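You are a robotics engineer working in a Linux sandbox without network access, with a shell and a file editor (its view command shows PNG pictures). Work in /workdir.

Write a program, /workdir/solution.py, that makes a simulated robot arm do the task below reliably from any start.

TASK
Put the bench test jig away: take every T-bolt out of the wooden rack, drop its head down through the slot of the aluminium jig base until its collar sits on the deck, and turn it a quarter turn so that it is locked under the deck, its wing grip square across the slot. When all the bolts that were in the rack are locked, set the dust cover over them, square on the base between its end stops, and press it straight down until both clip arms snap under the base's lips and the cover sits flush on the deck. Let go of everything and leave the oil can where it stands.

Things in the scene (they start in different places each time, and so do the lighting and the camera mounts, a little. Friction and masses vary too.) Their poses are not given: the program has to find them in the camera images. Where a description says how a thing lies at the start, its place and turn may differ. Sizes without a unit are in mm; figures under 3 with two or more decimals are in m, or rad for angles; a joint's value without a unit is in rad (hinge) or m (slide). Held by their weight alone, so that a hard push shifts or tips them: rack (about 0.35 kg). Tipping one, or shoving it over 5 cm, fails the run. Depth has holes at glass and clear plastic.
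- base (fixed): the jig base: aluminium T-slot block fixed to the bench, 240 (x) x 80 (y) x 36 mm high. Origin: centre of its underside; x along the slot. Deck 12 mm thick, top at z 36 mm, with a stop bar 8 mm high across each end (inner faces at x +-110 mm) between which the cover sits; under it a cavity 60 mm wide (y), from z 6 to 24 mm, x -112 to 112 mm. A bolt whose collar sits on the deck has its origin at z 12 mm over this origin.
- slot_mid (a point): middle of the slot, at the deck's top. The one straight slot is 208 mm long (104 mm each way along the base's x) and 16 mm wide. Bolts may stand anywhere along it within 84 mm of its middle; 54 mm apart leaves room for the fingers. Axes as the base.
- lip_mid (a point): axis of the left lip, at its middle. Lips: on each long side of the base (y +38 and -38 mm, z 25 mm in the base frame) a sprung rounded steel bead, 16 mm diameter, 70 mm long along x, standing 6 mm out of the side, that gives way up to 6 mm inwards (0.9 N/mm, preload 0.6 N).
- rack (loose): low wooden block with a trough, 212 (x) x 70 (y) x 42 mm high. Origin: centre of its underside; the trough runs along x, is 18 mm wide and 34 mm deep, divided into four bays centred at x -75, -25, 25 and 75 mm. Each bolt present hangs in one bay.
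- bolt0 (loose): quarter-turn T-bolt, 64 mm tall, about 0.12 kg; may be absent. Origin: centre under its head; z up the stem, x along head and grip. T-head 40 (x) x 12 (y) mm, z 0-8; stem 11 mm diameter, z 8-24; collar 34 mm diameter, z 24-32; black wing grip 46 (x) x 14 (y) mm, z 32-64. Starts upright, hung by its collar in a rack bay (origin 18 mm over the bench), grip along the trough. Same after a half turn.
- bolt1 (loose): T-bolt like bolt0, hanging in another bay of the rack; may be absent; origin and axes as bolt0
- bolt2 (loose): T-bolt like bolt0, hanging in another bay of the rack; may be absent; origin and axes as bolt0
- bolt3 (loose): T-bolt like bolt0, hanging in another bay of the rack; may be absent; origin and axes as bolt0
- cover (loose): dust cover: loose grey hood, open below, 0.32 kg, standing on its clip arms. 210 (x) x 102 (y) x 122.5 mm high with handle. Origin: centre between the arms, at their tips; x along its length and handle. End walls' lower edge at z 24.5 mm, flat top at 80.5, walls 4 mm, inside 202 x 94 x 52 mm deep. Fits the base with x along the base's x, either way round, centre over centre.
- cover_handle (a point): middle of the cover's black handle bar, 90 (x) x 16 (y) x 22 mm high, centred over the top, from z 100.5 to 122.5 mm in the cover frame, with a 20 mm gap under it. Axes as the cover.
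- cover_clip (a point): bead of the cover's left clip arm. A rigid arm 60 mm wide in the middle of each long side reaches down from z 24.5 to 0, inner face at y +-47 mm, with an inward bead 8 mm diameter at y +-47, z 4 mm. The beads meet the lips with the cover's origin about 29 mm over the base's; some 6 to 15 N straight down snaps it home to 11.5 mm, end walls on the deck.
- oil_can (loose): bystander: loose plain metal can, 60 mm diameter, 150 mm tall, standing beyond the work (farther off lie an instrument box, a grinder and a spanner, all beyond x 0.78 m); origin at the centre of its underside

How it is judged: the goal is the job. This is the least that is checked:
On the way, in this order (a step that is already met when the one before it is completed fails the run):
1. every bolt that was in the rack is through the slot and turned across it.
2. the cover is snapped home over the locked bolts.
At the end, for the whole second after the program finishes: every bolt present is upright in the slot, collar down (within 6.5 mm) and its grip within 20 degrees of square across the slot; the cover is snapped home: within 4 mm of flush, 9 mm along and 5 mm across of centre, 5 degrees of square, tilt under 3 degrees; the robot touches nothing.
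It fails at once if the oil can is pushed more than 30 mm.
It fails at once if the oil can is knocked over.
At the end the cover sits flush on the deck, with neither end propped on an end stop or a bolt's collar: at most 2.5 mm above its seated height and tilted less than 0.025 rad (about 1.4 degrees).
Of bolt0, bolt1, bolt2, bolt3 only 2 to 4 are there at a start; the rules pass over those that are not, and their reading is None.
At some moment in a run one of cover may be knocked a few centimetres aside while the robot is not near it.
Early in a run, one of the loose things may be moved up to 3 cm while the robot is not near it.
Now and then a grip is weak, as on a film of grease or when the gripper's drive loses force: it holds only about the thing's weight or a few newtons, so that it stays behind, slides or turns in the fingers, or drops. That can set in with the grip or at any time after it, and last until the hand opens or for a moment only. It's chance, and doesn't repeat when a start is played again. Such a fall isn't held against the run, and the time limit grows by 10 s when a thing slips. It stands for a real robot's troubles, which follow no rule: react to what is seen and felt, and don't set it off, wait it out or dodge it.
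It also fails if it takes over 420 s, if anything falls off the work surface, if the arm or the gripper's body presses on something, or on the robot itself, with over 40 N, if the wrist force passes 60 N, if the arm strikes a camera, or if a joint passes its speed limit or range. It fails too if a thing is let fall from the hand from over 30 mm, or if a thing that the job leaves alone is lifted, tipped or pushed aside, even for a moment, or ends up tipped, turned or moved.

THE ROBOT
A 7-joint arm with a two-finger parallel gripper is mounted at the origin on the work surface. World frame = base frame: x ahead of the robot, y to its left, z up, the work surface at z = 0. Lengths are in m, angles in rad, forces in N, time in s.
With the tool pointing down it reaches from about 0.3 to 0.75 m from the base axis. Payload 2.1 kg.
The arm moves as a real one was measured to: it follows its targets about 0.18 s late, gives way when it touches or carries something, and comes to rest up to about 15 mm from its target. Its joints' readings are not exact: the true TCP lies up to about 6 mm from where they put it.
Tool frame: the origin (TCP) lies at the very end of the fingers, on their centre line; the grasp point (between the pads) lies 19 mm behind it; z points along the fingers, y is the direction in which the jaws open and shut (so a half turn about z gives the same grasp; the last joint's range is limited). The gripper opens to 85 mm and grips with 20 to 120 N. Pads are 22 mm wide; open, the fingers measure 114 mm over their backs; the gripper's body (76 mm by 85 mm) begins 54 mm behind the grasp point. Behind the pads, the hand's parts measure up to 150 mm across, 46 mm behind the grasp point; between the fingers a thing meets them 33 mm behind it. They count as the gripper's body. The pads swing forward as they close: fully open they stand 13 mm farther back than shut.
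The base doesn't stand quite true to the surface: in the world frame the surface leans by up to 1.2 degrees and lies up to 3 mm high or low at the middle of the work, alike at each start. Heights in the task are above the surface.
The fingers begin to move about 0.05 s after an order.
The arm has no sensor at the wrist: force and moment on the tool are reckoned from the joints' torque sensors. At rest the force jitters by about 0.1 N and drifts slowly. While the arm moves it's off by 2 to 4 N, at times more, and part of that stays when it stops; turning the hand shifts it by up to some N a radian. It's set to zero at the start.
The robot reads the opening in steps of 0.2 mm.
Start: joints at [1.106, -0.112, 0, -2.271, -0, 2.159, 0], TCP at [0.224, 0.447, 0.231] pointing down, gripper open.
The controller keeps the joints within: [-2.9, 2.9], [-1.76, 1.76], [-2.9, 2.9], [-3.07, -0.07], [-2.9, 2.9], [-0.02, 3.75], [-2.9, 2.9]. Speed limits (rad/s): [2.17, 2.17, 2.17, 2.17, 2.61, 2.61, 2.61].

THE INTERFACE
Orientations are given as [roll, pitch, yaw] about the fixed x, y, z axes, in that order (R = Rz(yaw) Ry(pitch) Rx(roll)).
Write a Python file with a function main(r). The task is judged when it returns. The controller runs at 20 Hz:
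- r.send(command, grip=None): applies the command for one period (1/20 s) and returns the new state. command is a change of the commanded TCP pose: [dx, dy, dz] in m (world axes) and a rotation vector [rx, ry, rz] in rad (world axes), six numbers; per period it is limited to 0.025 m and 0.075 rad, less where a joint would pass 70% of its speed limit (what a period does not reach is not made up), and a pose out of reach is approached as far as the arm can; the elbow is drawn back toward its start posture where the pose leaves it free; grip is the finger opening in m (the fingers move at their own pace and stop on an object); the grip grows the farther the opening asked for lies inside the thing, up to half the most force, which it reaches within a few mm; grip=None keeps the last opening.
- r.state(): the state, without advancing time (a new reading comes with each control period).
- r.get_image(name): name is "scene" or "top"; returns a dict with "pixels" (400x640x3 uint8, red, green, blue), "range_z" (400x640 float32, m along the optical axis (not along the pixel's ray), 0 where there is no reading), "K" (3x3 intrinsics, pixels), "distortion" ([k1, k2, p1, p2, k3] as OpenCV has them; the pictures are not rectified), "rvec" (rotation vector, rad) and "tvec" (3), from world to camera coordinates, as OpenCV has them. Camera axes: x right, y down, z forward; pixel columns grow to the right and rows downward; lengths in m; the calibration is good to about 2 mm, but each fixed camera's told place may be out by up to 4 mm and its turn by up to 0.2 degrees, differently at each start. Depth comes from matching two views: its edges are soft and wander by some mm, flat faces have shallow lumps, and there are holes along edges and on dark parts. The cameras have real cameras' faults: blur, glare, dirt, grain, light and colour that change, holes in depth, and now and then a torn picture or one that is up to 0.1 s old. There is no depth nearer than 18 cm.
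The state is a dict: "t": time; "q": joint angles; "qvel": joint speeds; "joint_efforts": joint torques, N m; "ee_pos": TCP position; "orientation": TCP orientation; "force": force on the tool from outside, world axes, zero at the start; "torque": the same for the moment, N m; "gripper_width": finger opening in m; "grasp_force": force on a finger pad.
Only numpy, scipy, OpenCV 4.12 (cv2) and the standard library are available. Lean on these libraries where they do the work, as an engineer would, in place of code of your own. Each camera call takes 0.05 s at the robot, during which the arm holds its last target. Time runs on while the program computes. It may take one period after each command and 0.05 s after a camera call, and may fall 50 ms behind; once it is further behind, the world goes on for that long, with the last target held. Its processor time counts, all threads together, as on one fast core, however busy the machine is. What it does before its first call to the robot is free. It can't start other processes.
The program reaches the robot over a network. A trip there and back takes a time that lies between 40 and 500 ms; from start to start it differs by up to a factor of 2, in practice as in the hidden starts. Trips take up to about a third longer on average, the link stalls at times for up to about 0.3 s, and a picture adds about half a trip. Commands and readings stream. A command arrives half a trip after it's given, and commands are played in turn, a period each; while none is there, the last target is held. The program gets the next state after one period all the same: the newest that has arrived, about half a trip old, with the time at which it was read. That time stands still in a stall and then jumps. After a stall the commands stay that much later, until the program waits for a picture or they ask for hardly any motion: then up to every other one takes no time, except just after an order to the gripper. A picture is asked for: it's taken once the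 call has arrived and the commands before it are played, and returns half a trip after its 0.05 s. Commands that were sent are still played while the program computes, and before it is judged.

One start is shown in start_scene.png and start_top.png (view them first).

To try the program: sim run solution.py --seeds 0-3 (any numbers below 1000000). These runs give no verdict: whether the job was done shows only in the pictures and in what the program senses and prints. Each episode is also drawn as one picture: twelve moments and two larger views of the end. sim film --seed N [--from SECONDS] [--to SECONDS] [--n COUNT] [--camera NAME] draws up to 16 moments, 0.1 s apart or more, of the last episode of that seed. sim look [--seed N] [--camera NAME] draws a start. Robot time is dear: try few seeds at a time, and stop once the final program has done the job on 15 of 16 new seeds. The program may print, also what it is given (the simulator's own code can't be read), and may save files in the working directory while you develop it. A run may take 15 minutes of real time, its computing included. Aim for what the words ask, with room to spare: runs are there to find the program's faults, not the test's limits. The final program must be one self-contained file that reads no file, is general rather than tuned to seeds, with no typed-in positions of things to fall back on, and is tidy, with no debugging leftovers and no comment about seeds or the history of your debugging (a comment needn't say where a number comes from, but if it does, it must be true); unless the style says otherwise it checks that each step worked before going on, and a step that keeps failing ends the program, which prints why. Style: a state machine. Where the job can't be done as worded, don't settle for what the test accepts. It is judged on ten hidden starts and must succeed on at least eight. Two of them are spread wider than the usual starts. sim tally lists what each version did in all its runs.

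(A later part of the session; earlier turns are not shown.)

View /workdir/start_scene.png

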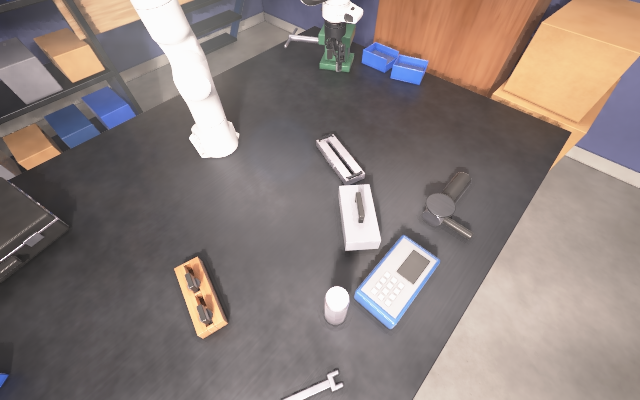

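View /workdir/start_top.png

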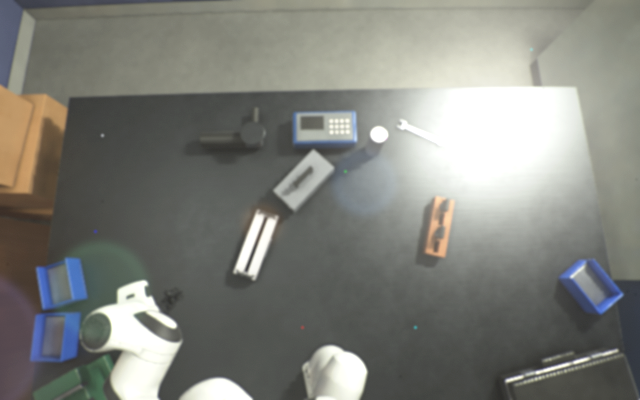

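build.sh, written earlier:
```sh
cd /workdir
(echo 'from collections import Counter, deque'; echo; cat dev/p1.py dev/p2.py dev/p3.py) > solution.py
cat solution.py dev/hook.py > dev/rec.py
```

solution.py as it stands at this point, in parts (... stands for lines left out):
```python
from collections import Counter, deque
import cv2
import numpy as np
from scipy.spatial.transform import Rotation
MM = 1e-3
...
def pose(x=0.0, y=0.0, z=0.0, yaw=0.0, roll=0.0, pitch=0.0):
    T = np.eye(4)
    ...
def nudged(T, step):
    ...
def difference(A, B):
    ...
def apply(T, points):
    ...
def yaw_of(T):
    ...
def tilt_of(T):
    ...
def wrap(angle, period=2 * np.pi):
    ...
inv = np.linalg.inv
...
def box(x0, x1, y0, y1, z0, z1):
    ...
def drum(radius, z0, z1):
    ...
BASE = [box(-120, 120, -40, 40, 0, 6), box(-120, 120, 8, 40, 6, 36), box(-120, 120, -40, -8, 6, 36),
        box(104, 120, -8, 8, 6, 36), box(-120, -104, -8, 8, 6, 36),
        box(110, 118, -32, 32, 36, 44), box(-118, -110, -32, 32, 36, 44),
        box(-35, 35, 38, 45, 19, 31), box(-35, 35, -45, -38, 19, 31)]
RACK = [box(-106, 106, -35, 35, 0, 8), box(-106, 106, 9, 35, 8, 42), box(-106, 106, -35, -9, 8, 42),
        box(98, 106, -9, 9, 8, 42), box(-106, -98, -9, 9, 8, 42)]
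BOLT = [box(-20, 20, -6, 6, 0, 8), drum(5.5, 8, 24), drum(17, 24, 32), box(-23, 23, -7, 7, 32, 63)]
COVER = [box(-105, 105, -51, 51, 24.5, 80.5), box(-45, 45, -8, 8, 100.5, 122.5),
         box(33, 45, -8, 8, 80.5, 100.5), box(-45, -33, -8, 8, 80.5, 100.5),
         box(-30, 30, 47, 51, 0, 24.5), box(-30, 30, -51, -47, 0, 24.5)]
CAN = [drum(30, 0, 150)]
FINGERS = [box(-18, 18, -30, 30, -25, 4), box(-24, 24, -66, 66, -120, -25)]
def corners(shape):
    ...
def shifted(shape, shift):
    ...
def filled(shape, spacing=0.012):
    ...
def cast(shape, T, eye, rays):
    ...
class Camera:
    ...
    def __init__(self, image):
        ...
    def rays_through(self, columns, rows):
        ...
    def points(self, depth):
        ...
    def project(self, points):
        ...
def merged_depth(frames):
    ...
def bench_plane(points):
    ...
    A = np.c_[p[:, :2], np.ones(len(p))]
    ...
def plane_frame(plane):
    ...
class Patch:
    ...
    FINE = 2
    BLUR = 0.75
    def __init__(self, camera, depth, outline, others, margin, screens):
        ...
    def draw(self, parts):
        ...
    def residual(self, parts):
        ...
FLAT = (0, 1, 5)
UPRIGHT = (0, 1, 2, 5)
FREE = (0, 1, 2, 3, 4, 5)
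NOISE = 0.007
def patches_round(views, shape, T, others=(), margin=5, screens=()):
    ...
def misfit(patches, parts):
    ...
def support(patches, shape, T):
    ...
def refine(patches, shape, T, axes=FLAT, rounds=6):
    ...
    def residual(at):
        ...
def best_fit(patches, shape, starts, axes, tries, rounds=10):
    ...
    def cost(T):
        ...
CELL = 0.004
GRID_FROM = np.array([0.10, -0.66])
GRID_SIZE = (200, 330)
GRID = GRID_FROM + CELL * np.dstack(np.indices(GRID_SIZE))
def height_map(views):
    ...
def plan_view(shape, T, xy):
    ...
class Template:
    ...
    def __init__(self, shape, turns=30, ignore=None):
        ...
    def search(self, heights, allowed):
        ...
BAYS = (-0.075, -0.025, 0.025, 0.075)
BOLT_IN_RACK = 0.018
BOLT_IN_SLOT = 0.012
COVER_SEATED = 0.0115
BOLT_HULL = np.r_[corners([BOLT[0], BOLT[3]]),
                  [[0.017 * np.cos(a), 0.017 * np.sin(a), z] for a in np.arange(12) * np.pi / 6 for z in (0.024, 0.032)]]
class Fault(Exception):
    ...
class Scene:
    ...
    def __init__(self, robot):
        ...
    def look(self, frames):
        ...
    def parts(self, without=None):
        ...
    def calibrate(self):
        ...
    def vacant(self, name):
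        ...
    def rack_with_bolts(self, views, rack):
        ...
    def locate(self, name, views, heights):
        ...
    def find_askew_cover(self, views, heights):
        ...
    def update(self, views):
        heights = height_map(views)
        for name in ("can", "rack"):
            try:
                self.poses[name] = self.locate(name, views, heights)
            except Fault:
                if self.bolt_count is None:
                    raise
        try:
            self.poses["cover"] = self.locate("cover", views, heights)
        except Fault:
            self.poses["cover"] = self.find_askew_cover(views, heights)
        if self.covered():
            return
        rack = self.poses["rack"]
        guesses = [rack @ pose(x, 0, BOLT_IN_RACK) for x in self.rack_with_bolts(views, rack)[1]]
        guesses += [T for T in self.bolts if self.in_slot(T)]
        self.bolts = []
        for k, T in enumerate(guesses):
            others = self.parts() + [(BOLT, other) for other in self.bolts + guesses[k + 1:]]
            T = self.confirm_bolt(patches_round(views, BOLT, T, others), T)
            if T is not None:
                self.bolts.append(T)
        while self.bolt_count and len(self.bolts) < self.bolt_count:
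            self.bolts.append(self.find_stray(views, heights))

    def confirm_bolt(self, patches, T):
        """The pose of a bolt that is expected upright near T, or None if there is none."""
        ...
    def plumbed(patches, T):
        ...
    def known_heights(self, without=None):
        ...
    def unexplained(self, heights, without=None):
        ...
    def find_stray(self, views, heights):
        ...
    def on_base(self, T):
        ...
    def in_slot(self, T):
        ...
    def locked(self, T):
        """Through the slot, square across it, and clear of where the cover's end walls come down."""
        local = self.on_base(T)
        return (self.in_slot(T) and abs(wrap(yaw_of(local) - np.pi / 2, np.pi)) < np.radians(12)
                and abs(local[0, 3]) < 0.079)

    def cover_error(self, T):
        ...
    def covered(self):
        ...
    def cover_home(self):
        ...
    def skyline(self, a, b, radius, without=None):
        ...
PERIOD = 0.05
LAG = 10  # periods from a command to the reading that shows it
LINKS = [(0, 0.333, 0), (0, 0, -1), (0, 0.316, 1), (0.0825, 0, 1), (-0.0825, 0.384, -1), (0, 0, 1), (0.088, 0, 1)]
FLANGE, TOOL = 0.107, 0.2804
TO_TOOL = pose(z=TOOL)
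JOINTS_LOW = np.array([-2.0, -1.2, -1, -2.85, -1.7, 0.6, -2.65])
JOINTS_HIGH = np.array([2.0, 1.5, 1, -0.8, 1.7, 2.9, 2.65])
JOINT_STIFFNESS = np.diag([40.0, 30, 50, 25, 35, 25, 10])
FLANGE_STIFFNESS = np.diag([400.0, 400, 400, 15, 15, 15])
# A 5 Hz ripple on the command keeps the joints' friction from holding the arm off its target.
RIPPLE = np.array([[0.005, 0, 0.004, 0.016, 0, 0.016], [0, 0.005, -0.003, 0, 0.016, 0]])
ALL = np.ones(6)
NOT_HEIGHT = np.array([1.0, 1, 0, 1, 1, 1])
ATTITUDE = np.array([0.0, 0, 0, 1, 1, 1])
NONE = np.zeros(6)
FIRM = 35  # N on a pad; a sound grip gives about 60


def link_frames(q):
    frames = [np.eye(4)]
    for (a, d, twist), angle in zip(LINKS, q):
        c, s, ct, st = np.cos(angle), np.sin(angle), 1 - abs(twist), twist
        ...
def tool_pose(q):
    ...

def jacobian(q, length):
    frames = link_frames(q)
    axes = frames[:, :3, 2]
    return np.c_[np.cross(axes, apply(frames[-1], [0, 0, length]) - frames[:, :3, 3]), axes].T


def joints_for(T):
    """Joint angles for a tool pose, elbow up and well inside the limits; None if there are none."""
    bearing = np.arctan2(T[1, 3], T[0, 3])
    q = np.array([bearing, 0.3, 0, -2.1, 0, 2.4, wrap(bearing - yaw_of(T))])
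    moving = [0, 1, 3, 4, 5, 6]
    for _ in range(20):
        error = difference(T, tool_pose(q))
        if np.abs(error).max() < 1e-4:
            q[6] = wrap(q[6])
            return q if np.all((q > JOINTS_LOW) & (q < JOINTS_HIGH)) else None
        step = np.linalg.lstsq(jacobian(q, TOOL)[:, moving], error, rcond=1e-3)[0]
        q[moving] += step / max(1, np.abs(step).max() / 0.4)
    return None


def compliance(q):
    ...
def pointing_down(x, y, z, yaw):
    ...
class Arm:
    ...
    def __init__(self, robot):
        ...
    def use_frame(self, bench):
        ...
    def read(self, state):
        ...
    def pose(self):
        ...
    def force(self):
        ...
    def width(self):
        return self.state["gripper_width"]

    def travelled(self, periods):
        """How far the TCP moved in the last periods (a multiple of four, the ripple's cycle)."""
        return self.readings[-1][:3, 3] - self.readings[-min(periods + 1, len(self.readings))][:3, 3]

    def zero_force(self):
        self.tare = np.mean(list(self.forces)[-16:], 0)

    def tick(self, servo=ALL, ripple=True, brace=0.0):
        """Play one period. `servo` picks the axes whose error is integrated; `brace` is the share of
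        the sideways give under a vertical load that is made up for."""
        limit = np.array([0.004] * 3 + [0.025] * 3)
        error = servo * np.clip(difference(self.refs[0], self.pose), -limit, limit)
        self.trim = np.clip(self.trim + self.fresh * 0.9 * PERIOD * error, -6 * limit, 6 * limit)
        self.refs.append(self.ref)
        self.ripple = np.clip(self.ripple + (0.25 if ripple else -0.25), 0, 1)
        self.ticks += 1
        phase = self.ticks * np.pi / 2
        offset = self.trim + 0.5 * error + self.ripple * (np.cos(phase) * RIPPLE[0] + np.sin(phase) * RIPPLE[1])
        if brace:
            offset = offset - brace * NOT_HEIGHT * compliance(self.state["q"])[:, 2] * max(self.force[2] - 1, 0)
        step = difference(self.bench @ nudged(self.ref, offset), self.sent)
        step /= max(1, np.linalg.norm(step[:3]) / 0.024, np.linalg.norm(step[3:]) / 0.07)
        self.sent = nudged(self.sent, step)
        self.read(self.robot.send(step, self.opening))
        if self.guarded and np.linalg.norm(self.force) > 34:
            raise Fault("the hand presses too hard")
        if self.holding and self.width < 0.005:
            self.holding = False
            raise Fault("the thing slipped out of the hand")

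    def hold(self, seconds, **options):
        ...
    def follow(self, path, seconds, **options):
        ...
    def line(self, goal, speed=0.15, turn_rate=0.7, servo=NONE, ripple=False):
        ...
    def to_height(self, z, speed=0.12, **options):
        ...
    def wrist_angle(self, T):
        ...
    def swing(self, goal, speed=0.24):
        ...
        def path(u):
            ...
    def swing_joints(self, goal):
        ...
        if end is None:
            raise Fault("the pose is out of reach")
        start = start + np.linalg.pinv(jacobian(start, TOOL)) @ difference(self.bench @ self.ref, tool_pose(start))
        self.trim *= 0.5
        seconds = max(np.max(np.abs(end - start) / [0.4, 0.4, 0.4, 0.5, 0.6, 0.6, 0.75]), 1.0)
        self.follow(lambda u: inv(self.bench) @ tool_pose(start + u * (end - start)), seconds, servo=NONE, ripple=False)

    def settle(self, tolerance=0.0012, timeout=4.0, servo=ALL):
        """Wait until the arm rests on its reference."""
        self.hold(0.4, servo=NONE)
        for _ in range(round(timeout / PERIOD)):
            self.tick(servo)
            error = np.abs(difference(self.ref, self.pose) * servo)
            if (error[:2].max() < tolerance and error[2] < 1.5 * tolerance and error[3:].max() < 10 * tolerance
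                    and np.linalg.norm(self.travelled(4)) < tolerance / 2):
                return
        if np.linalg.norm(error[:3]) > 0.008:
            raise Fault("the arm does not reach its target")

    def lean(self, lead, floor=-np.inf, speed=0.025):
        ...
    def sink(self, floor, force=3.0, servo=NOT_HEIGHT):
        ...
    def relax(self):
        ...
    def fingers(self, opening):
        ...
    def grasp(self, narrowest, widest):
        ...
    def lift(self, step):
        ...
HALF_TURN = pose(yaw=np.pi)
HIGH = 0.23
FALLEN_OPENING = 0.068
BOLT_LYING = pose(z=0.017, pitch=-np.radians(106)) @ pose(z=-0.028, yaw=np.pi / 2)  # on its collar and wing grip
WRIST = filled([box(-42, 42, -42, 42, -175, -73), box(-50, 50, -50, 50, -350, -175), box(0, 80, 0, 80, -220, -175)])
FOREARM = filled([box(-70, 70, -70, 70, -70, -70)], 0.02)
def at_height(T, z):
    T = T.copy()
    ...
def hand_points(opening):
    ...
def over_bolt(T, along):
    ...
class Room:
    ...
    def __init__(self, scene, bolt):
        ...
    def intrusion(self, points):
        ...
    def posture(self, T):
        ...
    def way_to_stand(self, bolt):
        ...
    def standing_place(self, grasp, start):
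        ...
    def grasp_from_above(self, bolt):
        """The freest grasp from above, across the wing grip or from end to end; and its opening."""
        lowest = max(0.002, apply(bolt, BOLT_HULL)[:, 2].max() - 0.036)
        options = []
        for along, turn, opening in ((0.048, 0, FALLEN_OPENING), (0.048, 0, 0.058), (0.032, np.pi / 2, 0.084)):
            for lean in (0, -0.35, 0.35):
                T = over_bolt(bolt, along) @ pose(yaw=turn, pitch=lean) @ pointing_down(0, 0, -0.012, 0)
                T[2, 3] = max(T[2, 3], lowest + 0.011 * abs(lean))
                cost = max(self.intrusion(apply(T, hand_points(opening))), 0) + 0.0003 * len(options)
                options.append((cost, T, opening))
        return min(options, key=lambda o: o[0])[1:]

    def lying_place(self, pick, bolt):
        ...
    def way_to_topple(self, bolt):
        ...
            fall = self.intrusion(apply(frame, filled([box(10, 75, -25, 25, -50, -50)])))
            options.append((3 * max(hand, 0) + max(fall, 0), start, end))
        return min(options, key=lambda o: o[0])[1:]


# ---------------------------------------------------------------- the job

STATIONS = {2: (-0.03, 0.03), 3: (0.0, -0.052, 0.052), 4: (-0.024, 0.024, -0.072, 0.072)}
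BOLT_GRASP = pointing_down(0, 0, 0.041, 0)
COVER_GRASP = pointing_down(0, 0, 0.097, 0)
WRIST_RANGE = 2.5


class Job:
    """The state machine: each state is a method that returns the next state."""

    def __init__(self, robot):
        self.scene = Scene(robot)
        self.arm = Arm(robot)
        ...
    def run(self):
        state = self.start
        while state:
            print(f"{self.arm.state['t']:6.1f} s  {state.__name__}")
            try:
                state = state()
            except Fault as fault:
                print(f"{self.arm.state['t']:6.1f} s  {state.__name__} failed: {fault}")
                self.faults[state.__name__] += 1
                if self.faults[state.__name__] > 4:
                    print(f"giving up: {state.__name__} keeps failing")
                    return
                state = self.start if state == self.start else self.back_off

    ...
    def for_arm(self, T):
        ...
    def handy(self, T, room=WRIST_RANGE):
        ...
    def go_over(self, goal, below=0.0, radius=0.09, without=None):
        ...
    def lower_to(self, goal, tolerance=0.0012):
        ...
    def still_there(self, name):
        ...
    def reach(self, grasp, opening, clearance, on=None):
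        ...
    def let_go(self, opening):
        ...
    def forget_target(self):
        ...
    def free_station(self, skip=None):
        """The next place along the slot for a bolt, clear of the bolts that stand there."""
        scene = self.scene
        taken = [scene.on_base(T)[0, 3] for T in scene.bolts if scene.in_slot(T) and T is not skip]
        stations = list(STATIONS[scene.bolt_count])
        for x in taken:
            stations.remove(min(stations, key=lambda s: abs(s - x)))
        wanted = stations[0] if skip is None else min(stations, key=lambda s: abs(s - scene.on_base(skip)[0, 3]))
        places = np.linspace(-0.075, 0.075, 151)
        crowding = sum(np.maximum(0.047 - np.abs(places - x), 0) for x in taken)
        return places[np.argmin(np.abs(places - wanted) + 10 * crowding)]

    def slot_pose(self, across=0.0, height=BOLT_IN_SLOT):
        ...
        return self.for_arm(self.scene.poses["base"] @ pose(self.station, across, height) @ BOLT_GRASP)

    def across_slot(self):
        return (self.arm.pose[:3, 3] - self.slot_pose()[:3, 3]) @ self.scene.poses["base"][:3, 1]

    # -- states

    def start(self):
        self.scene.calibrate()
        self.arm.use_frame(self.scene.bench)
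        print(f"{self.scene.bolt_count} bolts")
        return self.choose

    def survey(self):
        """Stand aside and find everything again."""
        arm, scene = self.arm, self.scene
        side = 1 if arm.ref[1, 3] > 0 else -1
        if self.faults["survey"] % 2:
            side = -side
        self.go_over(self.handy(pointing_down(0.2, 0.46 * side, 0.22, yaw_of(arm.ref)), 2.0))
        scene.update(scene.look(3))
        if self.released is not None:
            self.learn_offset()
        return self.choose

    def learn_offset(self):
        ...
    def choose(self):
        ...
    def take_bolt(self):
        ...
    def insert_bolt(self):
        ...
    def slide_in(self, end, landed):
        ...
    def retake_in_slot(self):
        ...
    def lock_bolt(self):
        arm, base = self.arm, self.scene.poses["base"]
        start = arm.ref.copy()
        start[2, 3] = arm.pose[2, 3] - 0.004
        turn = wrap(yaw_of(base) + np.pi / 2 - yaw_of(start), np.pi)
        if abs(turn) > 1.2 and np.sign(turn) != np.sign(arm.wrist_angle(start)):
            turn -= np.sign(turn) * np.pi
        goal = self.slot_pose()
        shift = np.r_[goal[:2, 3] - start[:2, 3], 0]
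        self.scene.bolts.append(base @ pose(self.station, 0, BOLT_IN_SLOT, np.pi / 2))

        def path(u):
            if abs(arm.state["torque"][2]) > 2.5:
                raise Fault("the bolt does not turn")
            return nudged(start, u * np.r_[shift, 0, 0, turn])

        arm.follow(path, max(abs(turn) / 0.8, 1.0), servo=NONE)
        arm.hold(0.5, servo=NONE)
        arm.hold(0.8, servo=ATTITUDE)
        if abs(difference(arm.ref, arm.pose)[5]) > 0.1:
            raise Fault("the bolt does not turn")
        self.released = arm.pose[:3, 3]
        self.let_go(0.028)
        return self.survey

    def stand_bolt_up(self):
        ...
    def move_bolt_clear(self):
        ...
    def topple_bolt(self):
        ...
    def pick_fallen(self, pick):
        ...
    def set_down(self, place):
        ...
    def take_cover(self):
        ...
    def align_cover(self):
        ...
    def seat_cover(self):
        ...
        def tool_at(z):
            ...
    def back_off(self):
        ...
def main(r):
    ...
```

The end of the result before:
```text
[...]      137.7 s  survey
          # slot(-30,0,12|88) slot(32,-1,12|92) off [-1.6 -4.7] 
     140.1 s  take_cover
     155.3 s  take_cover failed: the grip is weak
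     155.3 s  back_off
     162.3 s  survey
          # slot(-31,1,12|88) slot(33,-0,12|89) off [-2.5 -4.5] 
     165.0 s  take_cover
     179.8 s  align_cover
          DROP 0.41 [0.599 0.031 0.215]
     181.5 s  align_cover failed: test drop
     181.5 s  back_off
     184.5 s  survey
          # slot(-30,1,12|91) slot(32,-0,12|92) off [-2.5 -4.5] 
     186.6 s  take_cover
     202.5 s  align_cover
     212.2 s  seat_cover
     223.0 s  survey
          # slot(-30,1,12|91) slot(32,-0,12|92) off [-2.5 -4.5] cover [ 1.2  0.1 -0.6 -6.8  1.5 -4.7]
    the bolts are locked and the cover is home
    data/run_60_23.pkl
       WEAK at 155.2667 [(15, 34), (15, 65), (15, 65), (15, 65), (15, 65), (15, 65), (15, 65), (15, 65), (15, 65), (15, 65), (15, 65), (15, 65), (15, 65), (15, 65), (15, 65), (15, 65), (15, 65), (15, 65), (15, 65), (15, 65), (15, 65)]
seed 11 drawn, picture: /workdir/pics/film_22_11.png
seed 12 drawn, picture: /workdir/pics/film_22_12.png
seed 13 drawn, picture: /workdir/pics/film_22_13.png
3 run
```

```bash
cd /workdir; python3 - <<'E'
import pickle,numpy as np
np.set_printoptions(suppress=True,linewidth=200)
L=pickle.load(open('data/run_43_-11.pkl','rb'))['log']
for l in [l for l in L if 26<l[0]<45][::8]: print(round(l[0],1),l[1][:3,3].round(3),l[2][:3,3].round(3),l[3].round(0),l[8].round(2),round(l[5],3))
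print()
for l in [l for l in L if 53<l[0]<60][::10]: print(round(l[0],1),l[1][:3,3].round(3),l[2][:3,3].round(3),l[3].round(0),l[8].round(2),round(l[5],3))
print()
L=pickle.load(open('data/run_60_23.pkl','rb'))['log']
for l in [l for l in L if 154.2<l[0]<155.9]: print(round(l[0],2),l[2][:3,3].round(3),l[3].round(0),round(l[5],4),round(l[6]))
E
sim film --seed 11 --from 30 --to 44 --n 8 --camera scene
```

View /workdir/pics/film_22_11.png

```text
26.1 [ 0.208 -0.447  0.219] [ 0.328 -0.288  0.206] [-1.  0.  1.] [-0.42 -0.3  -0.28 -2.5  -0.13  2.21 -0.2 ] 0.044
32.4 [ 0.206 -0.444  0.212] [ 0.199 -0.458  0.219] [ 1. -1.  1.] [-0.68 -0.16 -0.45 -2.31 -0.12  2.19 -0.7 ] 0.044
32.8 [ 0.245 -0.349  0.165] [ 0.201 -0.457  0.219] [-1. -1.  2.] [-0.69 -0.16 -0.43 -2.31 -0.12  2.19 -0.7 ] 0.068
33.1 [ 0.292 -0.235  0.107] [ 0.233 -0.402  0.184] [-0. -2.  1.] [-0.7  -0.18 -0.31 -2.43 -0.12  2.25 -0.7 ] 0.068
33.6 [ 0.315 -0.179  0.079] [ 0.284 -0.278  0.122] [ 2. -2.  1.] [-0.62 -0.24 -0.14 -2.69 -0.11  2.44 -0.7 ] 0.068
33.9 [ 0.315 -0.179  0.038] [ 0.311 -0.198  0.089] [ 2. -0.  1.] [-0.51 -0.23 -0.04 -2.81 -0.08  2.57 -0.7 ] 0.068
34.3 [ 0.315 -0.179  0.038] [ 0.316 -0.181  0.065] [-0. -2.  0.] [-0.49 -0.17 -0.02 -2.84 -0.07  2.68 -0.71] 0.068
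34.7 [ 0.315 -0.179  0.038] [ 0.314 -0.178  0.038] [ 1. -1. -0.] [-0.49 -0.08 -0.02 -2.85 -0.07  2.77 -0.71] 0.068
35.1 [ 0.315 -0.179  0.038] [ 0.315 -0.18   0.037] [-0. -0.  1.] [-0.49 -0.07 -0.03 -2.85 -0.06  2.78 -0.72] 0.068
35.6 [ 0.315 -0.179  0.03 ] [ 0.315 -0.18   0.036] [-1.  2. -0.] [-0.49 -0.07 -0.03 -2.85 -0.06  2.79 -0.72] 0.068
36.0 [ 0.315 -0.179  0.024] [ 0.315 -0.179  0.036] [ 0. -2.  0.] [-0.49 -0.07 -0.03 -2.85 -0.06  2.79 -0.72] 0.068
36.4 [ 0.315 -0.179  0.019] [ 0.313 -0.178  0.028] [-0. -0.  1.] [-0.49 -0.04 -0.03 -2.85 -0.06  2.81 -0.72] 0.068
36.8 [ 0.315 -0.179  0.012] [ 0.313 -0.177  0.023] [ 0. -2. -1.] [-0.49 -0.02 -0.03 -2.85 -0.07  2.83 -0.72] 0.068
37.1 [ 0.315 -0.179  0.008] [ 0.312 -0.177  0.017] [-0. -0.  0.] [-0.49 -0.   -0.03 -2.85 -0.08  2.85 -0.71] 0.068
37.6 [ 0.315 -0.179 -0.002] [ 0.312 -0.177  0.008] [-1.  0.  0.] [-0.49  0.03 -0.03 -2.85 -0.1   2.88 -0.69] 0.068
38.0 [ 0.315 -0.179 -0.007] [ 0.312 -0.176  0.002] [-1. -3.  0.] [-0.49  0.06 -0.03 -2.85 -0.12  2.9  -0.67] 0.068
38.4 [ 0.315 -0.179 -0.011] [ 0.31  -0.176 -0.007] [-1. -0.  1.] [-0.5   0.09 -0.02 -2.85 -0.14  2.93 -0.65] 0.068
38.8 [ 0.315 -0.179 -0.005] [ 0.311 -0.176 -0.009] [-7.  1. 16.] [-0.52  0.1  -0.01 -2.84 -0.15  2.94 -0.64] 0.068
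39.2 [ 0.315 -0.179 -0.005] [ 0.311 -0.176 -0.008] [-5. -2. 12.] [-0.53  0.1   0.   -2.84 -0.18  2.94 -0.62] 0.068
39.6 [ 0.315 -0.179 -0.005] [ 0.311 -0.176 -0.008] [-6. -3. 10.] [-0.54  0.1   0.01 -2.84 -0.2   2.93 -0.59] 0.068
39.9 [ 0.315 -0.179 -0.005] [ 0.31  -0.176 -0.008] [-4.  2.  8.] [-0.56  0.1   0.02 -2.84 -0.2   2.93 -0.59] 0.068
40.4 [ 0.315 -0.179 -0.005] [ 0.311 -0.176 -0.008] [-6. -1.  5.] [-0.58  0.1   0.05 -2.84 -0.18  2.93 -0.61] 0.068
40.8 [ 0.315 -0.179 -0.005] [ 0.311 -0.176 -0.009] [-6. -1. 10.] [-0.6   0.1   0.06 -2.84 -0.19  2.93 -0.6 ] 0.068
41.2 [ 0.315 -0.179 -0.005] [ 0.311 -0.176 -0.009] [-3. -3.  8.] [-0.61  0.1   0.07 -2.84 -0.2   2.93 -0.6 ] 0.068
41.6 [ 0.315 -0.179 -0.005] [ 0.311 -0.176 -0.009] [-5. -2.  7.] [-0.62  0.1   0.08 -2.84 -0.21  2.93 -0.59] 0.068
42.0 [ 0.315 -0.179 -0.005] [ 0.311 -0.17  -0.006] [-8.  3. 13.] [-0.61  0.08  0.09 -2.84 -0.22  2.91 -0.57] 0.056
42.4 [ 0.312 -0.171 -0.005] [ 0.309 -0.165 -0.004] [-4.  9. 23.] [-0.59  0.07  0.09 -2.85 -0.22  2.91 -0.56] 0.045
42.7 [ 0.31  -0.166 -0.004] [ 0.309 -0.165 -0.004] [-6.  9. 27.] [-0.58  0.07  0.07 -2.85 -0.22  2.91 -0.56] 0.045
43.2 [ 0.309 -0.165 -0.004] [ 0.309 -0.165 -0.003] [-6.  1. 16.] [-0.54  0.07  0.03 -2.85 -0.3   2.9  -0.49] 0.045
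43.5 [ 0.309 -0.165 -0.004] [ 0.308 -0.165 -0.005] [-1. -5.  5.] [-0.54  0.07  0.02 -2.85 -0.32  2.91 -0.46] 0.058
44.0 [ 0.309 -0.165  0.002] [ 0.308 -0.166 -0.005] [-5.  1. 15.] [-0.54  0.08  0.02 -2.85 -0.32  2.91 -0.46] 0.059
44.3 [ 0.309 -0.165  0.034] [ 0.308 -0.166 -0.005] [-5.  2. 15.] [-0.54  0.08  0.02 -2.85 -0.32  2.91 -0.46] 0.059
44.7 [ 0.309 -0.165  0.072] [ 0.308 -0.164 -0.005] [ 1. -1. -1.] [-0.53  0.07  0.03 -2.85 -0.29  2.9  -0.48] 0.059

53.0 [ 0.228 -0.375  0.179] [ 0.196 -0.442  0.197] [-1. -1.  1.] [-0.85 -0.17 -0.26 -2.4  -0.17  2.26 -1.25] 0.084
53.6 [ 0.26  -0.28   0.133] [ 0.22  -0.38   0.159] [ 1. -2.  0.] [-0.84 -0.22 -0.17 -2.57 -0.17  2.37 -1.44] 0.084
54.1 [ 0.288 -0.198  0.094] [ 0.245 -0.296  0.12 ] [ 1. -3.  2.] [-0.75 -0.31 -0.11 -2.78 -0.17  2.51 -1.68] 0.084
54.6 [ 0.298 -0.167  0.077] [ 0.272 -0.215  0.083] [ 2. -1. -0.] [-0.59 -0.31 -0.08 -2.94 -0.17  2.67 -1.92] 0.084
55.1 [ 0.298 -0.167  0.04 ] [ 0.286 -0.163  0.063] [ 2. -2. -1.] [-0.46 -0.3  -0.07 -3.01 -0.17  2.78 -2.09] 0.084
55.6 [ 0.298 -0.167  0.04 ] [ 0.286 -0.157  0.03 ] [ 2. -2.  2.] [-0.47 -0.15 -0.07 -3.02 -0.24  2.95 -2.09] 0.084
56.1 [ 0.298 -0.167  0.04 ] [ 0.284 -0.155  0.021] [ 2. -0.  2.] [-0.47 -0.11 -0.07 -3.01 -0.28  2.98 -2.06] 0.084
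56.6 [ 0.298 -0.167  0.04 ] [ 0.284 -0.156  0.02 ] [ 1. -2.  1.] [-0.46 -0.1  -0.08 -3.   -0.3   2.95 -2.04] 0.084
57.1 [ 0.298 -0.167  0.04 ] [ 0.284 -0.156  0.019] [ 2. -2.  1.] [-0.45 -0.1  -0.09 -2.99 -0.31  2.93 -2.04] 0.084
57.6 [ 0.298 -0.167  0.04 ] [ 0.283 -0.157  0.018] [ 1. -0.  1.] [-0.44 -0.09 -0.1  -2.98 -0.31  2.91 -2.03] 0.084
58.0 [ 0.298 -0.167  0.04 ] [ 0.283 -0.157  0.017] [ 4.  0. -0.] [-0.43 -0.08 -0.1  -2.97 -0.3   2.89 -2.04] 0.084
58.6 [ 0.298 -0.167  0.04 ] [ 0.282 -0.157  0.015] [ 2. -3.  0.] [-0.42 -0.07 -0.11 -2.96 -0.31  2.89 -2.03] 0.084
59.0 [ 0.298 -0.167  0.04 ] [ 0.282 -0.157  0.014] [ 1. -3.  1.] [-0.41 -0.07 -0.12 -2.96 -0.31  2.89 -2.04] 0.084
59.5 [ 0.298 -0.167  0.04 ] [ 0.282 -0.157  0.012] [ 2. -1. -1.] [-0.41 -0.06 -0.13 -2.96 -0.31  2.9  -2.04] 0.084

154.24 [ 0.602 -0.111  0.097] [ 2. -0.  3.] 0.0149 61
154.29 [ 0.602 -0.111  0.097] [ 2. -0.  3.] 0.0149 61
154.32 [ 0.602 -0.111  0.097] [ 2. -0.  2.] 0.0149 61
154.32 [ 0.602 -0.111  0.097] [ 2. -0.  2.] 0.0149 61
154.32 [ 0.602 -0.111  0.097] [ 2. -0.  2.] 0.0149 61
154.51 [ 0.602 -0.111  0.097] [ 2. -0.  0.] 0.0149 61
154.56 [ 0.602 -0.112  0.097] [ 2. -0. -2.] 0.0149 61
154.61 [ 0.602 -0.112  0.097] [ 2. -1. -5.] 0.0149 60
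154.67 [ 0.602 -0.112  0.097] [ 2. -1. -3.] 0.0149 60
154.72 [ 0.601 -0.112  0.097] [ 2. -0. -3.] 0.0149 61
154.78 [ 0.601 -0.112  0.097] [-1. -0. -6.] 0.0149 60
154.82 [ 0.602 -0.113  0.098] [ 0. -0. -5.] 0.0149 60
154.88 [ 0.602 -0.113  0.1  ] [-0.  0. -3.] 0.0149 60
154.93 [ 0.601 -0.113  0.102] [ 1. -1. -3.] 0.0149 60
154.93 [ 0.601 -0.113  0.103] [ 1. -0. -3.] 0.0149 60
154.98 [ 0.601 -0.113  0.105] [-0.  2. -5.] 0.0149 60
155.03 [ 0.602 -0.114  0.108] [-0. -0. -6.] 0.0149 60
155.05 [ 0.602 -0.114  0.11 ] [ 0. -1. -4.] 0.0149 60
155.1 [ 0.602 -0.114  0.114] [ 0. -1. -4.] 0.0149 60
155.22 [ 0.602 -0.114  0.122] [ 2.  1. -4.] 0.0149 60
155.27 [ 0.602 -0.114  0.125] [ 0. -1. -2.] 0.0154 34
155.32 [ 0.602 -0.113  0.128] [-0. -1. -6.] 0.0147 64
155.38 [ 0.602 -0.113  0.131] [-0.  1. -5.] 0.0147 65
155.43 [ 0.602 -0.113  0.133] [ 2.  0. -5.] 0.0147 65
155.47 [ 0.602 -0.114  0.134] [ 1.  1. -5.] 0.0147 65
155.52 [ 0.602 -0.113  0.135] [-0. -1. -3.] 0.0147 65
155.57 [ 0.602 -0.113  0.135] [-0.  0. -5.] 0.0147 65
155.62 [ 0.602 -0.113  0.135] [ 1. -0. -7.] 0.0147 65
155.66 [ 0.602 -0.113  0.136] [ 2.  0. -7.] 0.0147 65
155.68 [ 0.602 -0.113  0.136] [ 2. -0. -6.] 0.0147 65
155.72 [ 0.601 -0.113  0.136] [ 1.  0. -4.] 0.0147 65
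155.81 [ 0.601 -0.113  0.135] [ 1. -1. -5.] 0.0147 65
155.86 [ 0.601 -0.113  0.136] [ 2. -1. -4.] 0.0147 65
picture: /workdir/pics/part_2_11.png
```

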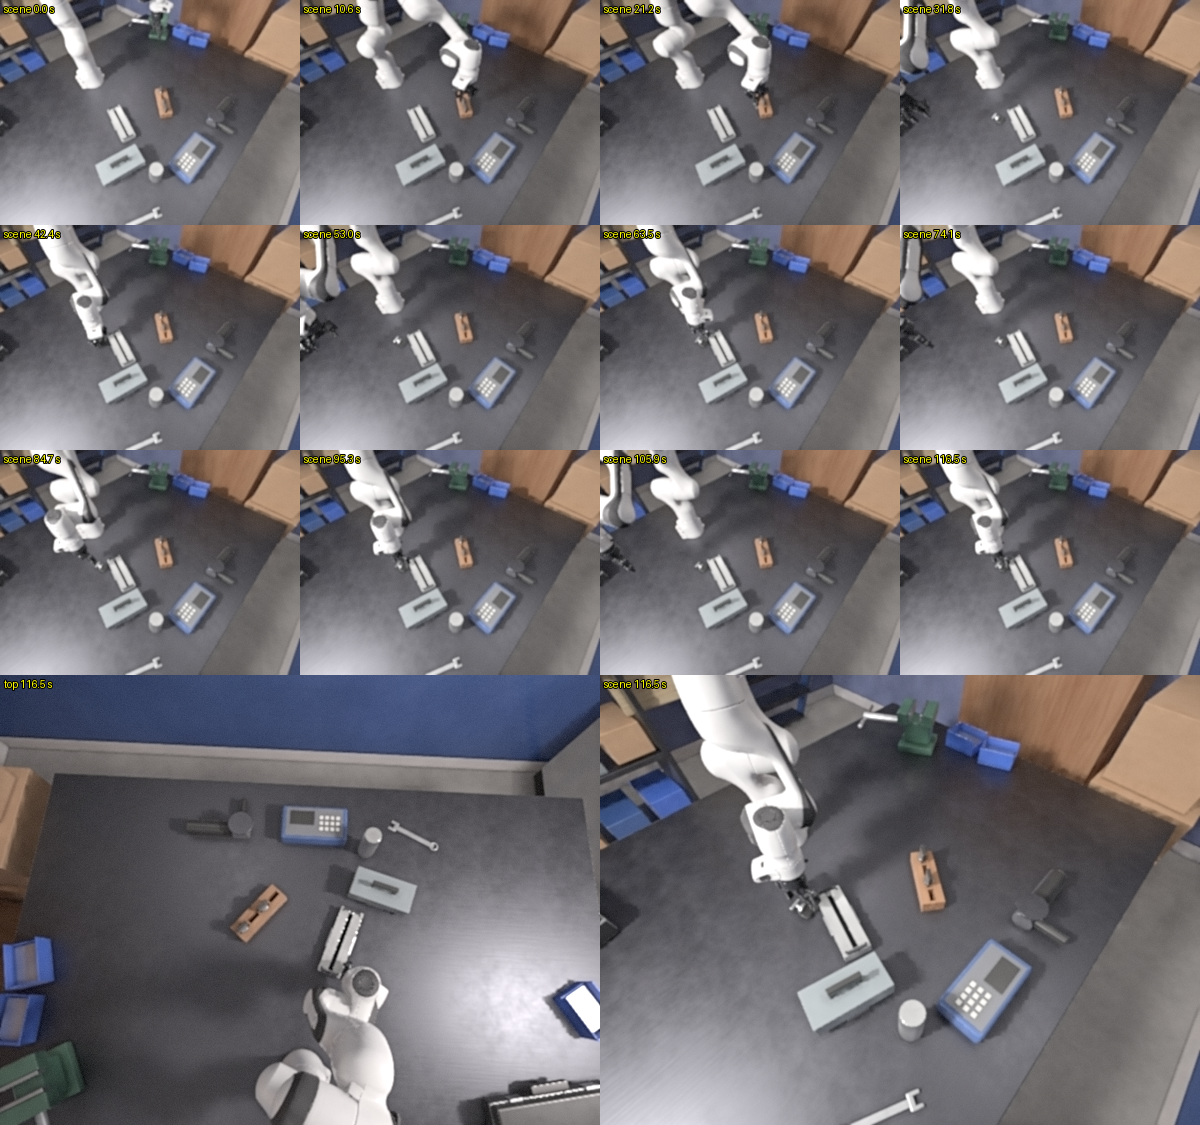

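```bash
cd /workdir; python3 - <<'E'
def rep(s,a,b):
    assert s.count(a)==1,(s.count(a),a); return s.replace(a,b)
s=open('dev/p3.py').read()
s=rep(s,'''ALL = np.ones(6)
NOT_HEIGHT = np.array([1.0, 1, 0, 1, 1, 1])
ATTITUDE = np.array([0.0, 0, 0, 1, 1, 1])
NONE = np.zeros(6)
''','''ALL = np.eye(6)
NOT_HEIGHT = np.diag([1.0, 1, 0, 1, 1, 1])
ATTITUDE = np.diag([0.0, 0, 0, 1, 1, 1])
NONE = np.zeros((6, 6))
''')
s=rep(s,"error = servo * np.clip(","error = servo @ np.clip(")
a=s.index("        offset = self.trim + 0.5"); b=s.index("        self.sent = nudged(self.sent, step)")
s=s[:a]+'''        J = jacobian(self.state["q"], TOOL)
        to_joints = np.linalg.pinv(J)
        wave = J @ np.clip(to_joints @ RIPPLE.T, -0.025, 0.025) @ [np.cos(phase), np.sin(phase)]
        offset = self.trim + 0.5 * error + self.ripple * wave
        if brace:
            offset -= brace * max(self.force[2] - 1, 0) * NOT_HEIGHT @ compliance(self.state["q"])[:, 2]
        # Staying inside the controller's limits keeps `sent` equal to the controller's own target.
        step = difference(self.bench @ nudged(self.ref, offset), self.sent)
        step /= max(1, np.linalg.norm(step[:3]) / 0.024, np.linalg.norm(step[3:]) / 0.07,
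                    np.abs(to_joints @ step).max() / 0.065)
'''+s[b:]
a=s.index("    def settle("); b=s.index("    def lean(")
s=s[:a]+'''    def settle(self, tolerance=0.0012, timeout=4.0):
        """Wait until the arm rests on its reference."""
        self.hold(0.4, servo=NONE)
        for k in range(round(timeout / PERIOD)):
            self.tick()
            error = np.abs(difference(self.ref, self.pose))
            if (error[:2].max() < tolerance and error[2] < 1.5 * tolerance and error[3:].max() < 10 * tolerance
                    and np.linalg.norm(self.travelled(4)) < tolerance / 2):
                return
            if k == 20:
                self.resync()
        if np.linalg.norm(error[:3]) > 0.008:
            raise Fault("the arm does not reach its target")

    def resync(self):
        """A free arm at rest far from its reference means that the controller dropped part of a command."""
        error = difference(self.ref, self.pose)
        astray = np.linalg.norm(error[:3]) > 0.014 or np.linalg.norm(error[3:]) > 0.08
        if astray and np.linalg.norm(self.travelled(8)) < 0.004 and np.linalg.norm(self.force) < 12:
            self.sent, self.trim = self.bench @ self.pose, np.zeros(6)

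'''+s[b:]
s=rep(s,'''def joints_for(T):
    """Joint angles for a tool pose, elbow up and well inside the limits; None if there are none."""''','''def joints_for(T, leeway=0.0):
    """Joint angles for a tool pose, elbow up and well inside the limits; None if there are none."""''')
s=rep(s,"np.all((q > JOINTS_LOW) & (q < JOINTS_HIGH))","np.all((q > JOINTS_LOW - leeway) & (q < JOINTS_HIGH + leeway))")
s=rep(s,'''                options.append((cost, T, opening))
''','''                if all(joints_for(self.bench @ option, leeway=0.14) is None for option in (T, T @ HALF_TURN)):
                    cost += 0.1
                options.append((cost, T, opening))
''')
s=rep(s,"4: (-0.024, 0.024, -0.072, 0.072)","4: (-0.0235, 0.0235, -0.0705, 0.0705)")
s=rep(s,"np.linspace(-0.075, 0.075, 151)","np.linspace(-0.073, 0.073, 147)")
s=rep(s,"np.maximum(0.047 -","np.maximum(0.046 -")
s=rep(s,'''        arm.follow(path, max(abs(turn) / 0.8, 1.0), servo=NONE)
        arm.hold(0.5, servo=NONE)
        arm.hold(0.8, servo=ATTITUDE)
''','''        along_slot = np.outer(*[np.r_[base[:3, 0], 0, 0, 0]] * 2)
        arm.follow(path, max(abs(turn) / 0.8, 1.0), servo=along_slot)
        arm.hold(0.5, servo=along_slot)
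        arm.hold(1.0, servo=along_slot + ATTITUDE)
''')
s=rep(s,'''    def start(self):
        self.scene.calibrate()
''','''    def start(self):
        if self.faults["start"] % 2:
            self.arm.swing(pointing_down(PARK[0], -PARK[1] * np.sign(self.arm.ref[1, 3]), HIGH, 0))
            self.arm.hold(0.5, servo=NONE, ripple=False)
        self.scene.calibrate()
''')
s=rep(s,"pointing_down(0.2, 0.46 * side, 0.22, yaw_of(arm.ref))","pointing_down(PARK[0], PARK[1] * side, HIGH, yaw_of(arm.ref))")
s=rep(s,"WRIST_RANGE = 2.5\n","WRIST_RANGE = 2.5\nPARK = (0.2, 0.46)  # on either side, the arm is out of the cameras' way\n")
s=rep(s,'''        scene.update(scene.look(3))
''','''        scene.update(scene.look(3))
        arm.hold(0.5, servo=NONE, ripple=False)
        arm.zero_force(4)
        arm.resync()
''')
s=rep(s,'''    def zero_force(self):
        self.tare = np.mean(list(self.forces)[-16:], 0)''','''    def zero_force(self, periods=16):
        self.tare = np.mean(list(self.forces)[-periods:], 0)''')
s=rep(s,'''                print(f"{self.arm.state['t']:6.1f} s  {state.__name__} failed: {fault}")
''','''                print(f"{self.arm.state['t']:6.1f} s  {state.__name__} failed: {fault}")
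                self.arm.guarded = True
''')
open('dev/p3.py','w').write(s)
s=open('dev/p2.py').read()
s=rep(s,"abs(local[0, 3]) < 0.079","abs(local[0, 3]) < 0.078")
s=rep(s,'''            self.bolts.append(self.find_stray(views, heights))
''','''            self.bolts.append(self.find_stray(views, heights))
        if self.bolt_count:
            self.bolt_count = min(len(self.bolts), len(BAYS))
''')
open('dev/p2.py','w').write(s)
E
sh dev/build.sh
cat > dev/t3.py <<'E'
import pickle,time,glob
exec(open('solution.py').read())
cv2.setNumThreads(1); np.set_printoptions(precision=2,suppress=True,linewidth=150)
for q in ([0,.36,0,-2.2,0,2.57,0],[0,.1,0,-2.84,0,2.93,0],[0,.95,0,-1.1,0,2.05,0]): print(np.linalg.pinv(jacobian(q,TOOL))@RIPPLE.T*1000)
sc=Scene(None)
for f in sorted(glob.glob('data/run_*.pkl')):
    d=pickle.load(open(f,'rb')); cams=[]
    for c in d['cams']:
        o=Camera.__new__(Camera); vars(o).update(c); cams.append(o)
    print(f); T=np.array([l[0] for l in d['log']]); out=[]
    for t,ds,poses,bolts,n in d['look'][1:]:
        l=d['log'][np.searchsorted(T,t)-1]; p=l[1][:3,3]; views=list(zip(cams,ds)); sc.poses=dict(poses); sc.bolts=bolts; H=height_map(views)
        park=p[0]<0.21
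        if l[6]>30: continue
        name='cover' if park or np.linalg.norm(p[:2]-poses['cover'][:2,3])<0.03 else 'rack'
        try:
            X=sc.locate(name,views,H); sh=sc.shapes[name]
            out.append('%s%s %.2f/%.0f'%(name[0],'' if park else '*',support(patches_round(views,sh,X,sc.parts(name),8),sh,X),np.linalg.norm(X[:2,3]-poses[name][:2,3])*1000))
        except Fault: out.append(name+' FAIL'+('' if park else '*'))
    print('   ',' | '.join(out))
E
OMP_NUM_THREADS=1 python3 dev/t3.py | tail -n +22
```

```text
data/run_43_-11.pkl
    r* 0.74/1 | c 0.98/0 | c 0.97/33 | c 0.97/0 | c 0.98/0 | c 0.97/0
data/run_45_30.pkl
    r* 0.79/2 | c 0.95/53 | r* 0.80/1 | c 0.95/0 | r* 0.88/2 | c 0.95/1 | c* 0.96/1 | c 0.95/189
data/run_46_38.pkl
    r* 0.87/0 | c 0.97/3 | c 0.95/74 | c 0.95/0 | r* 0.89/0 | c 0.95/0 | c 0.95/0 | c 0.95/0 | c 0.95/0 | c 0.95/0 | c* 0.95/0 | c 0.97/322
data/run_49_42.pkl
    r* 0.71/0 | c 0.97/33 | c 0.96/1 | c 0.96/1 | c 0.96/1 | r* 0.72/0 | c 0.97/0 | r* 0.74/1 | c 0.97/1 | r* 0.85/0 | c 0.96/0 | c* 0.96/0 | c 0.96/218 | c* 0.96/0 | c 0.96/126
data/run_53_11.pkl
    r* 0.80/0 | c 0.96/21 | r* 0.83/1 | c 0.96/0 | r* 0.86/1 | c 0.96/0 | c* 0.96/0 | c 0.96/5 | c* 0.96/1 | c 0.96/235
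data/run_55_36.pkl
    r* 0.82/0 | c 0.96/41 | c 0.96/1 | c 0.96/1 | c 0.96/0 | c 0.96/0 | r* 0.86/0 | c 0.96/1 | c* 0.98/3 | c 0.97/410 | c* 0.97/1 | c 0.96/216
data/run_60_-39.pkl
    r* 0.71/0 | c 0.96/44 | r* 0.79/1 | c 0.96/0 | r* 0.89/1 | c 0.96/0 | r* 0.89/1 | c 0.96/0 | c* 0.96/1 | c 0.97/390 | c 0.97/0 | c 0.98/0 | c 0.97/0 | c 0.97/0
data/run_60_23.pkl
    r* 0.83/1 | c 0.97/0 | c 0.96/41 | c 0.96/0 | r* 0.87/2 | c 0.96/0 | c* 0.97/0 | c 0.97/3 | c* 0.97/1 | c 0.97/227 | c* 0.97/1 | c 0.96/130
data/run_61_-2.pkl
    r* 0.73/1 | c 0.97/0 | c 0.97/43 | c 0.98/0 | c 0.97/0 | c 0.97/0 | r* 0.82/1 | c 0.97/0 | c 0.97/0 | c 0.97/0 | c 0.97/0 | c 0.97/0 | c 0.97/0 | c 0.97/0 | c 0.98/0 | c 0.98/0
data/run_61_21.pkl
    r* 0.69/1 | c 0.98/64 | r* 0.70/1 | c 0.97/0 | r* 0.84/1 | c 0.97/0 | r* 0.87/1 | c 0.98/1 | c* 0.98/1 | c 0.97/4 | c* 0.99/1 | c 0.96/587
```

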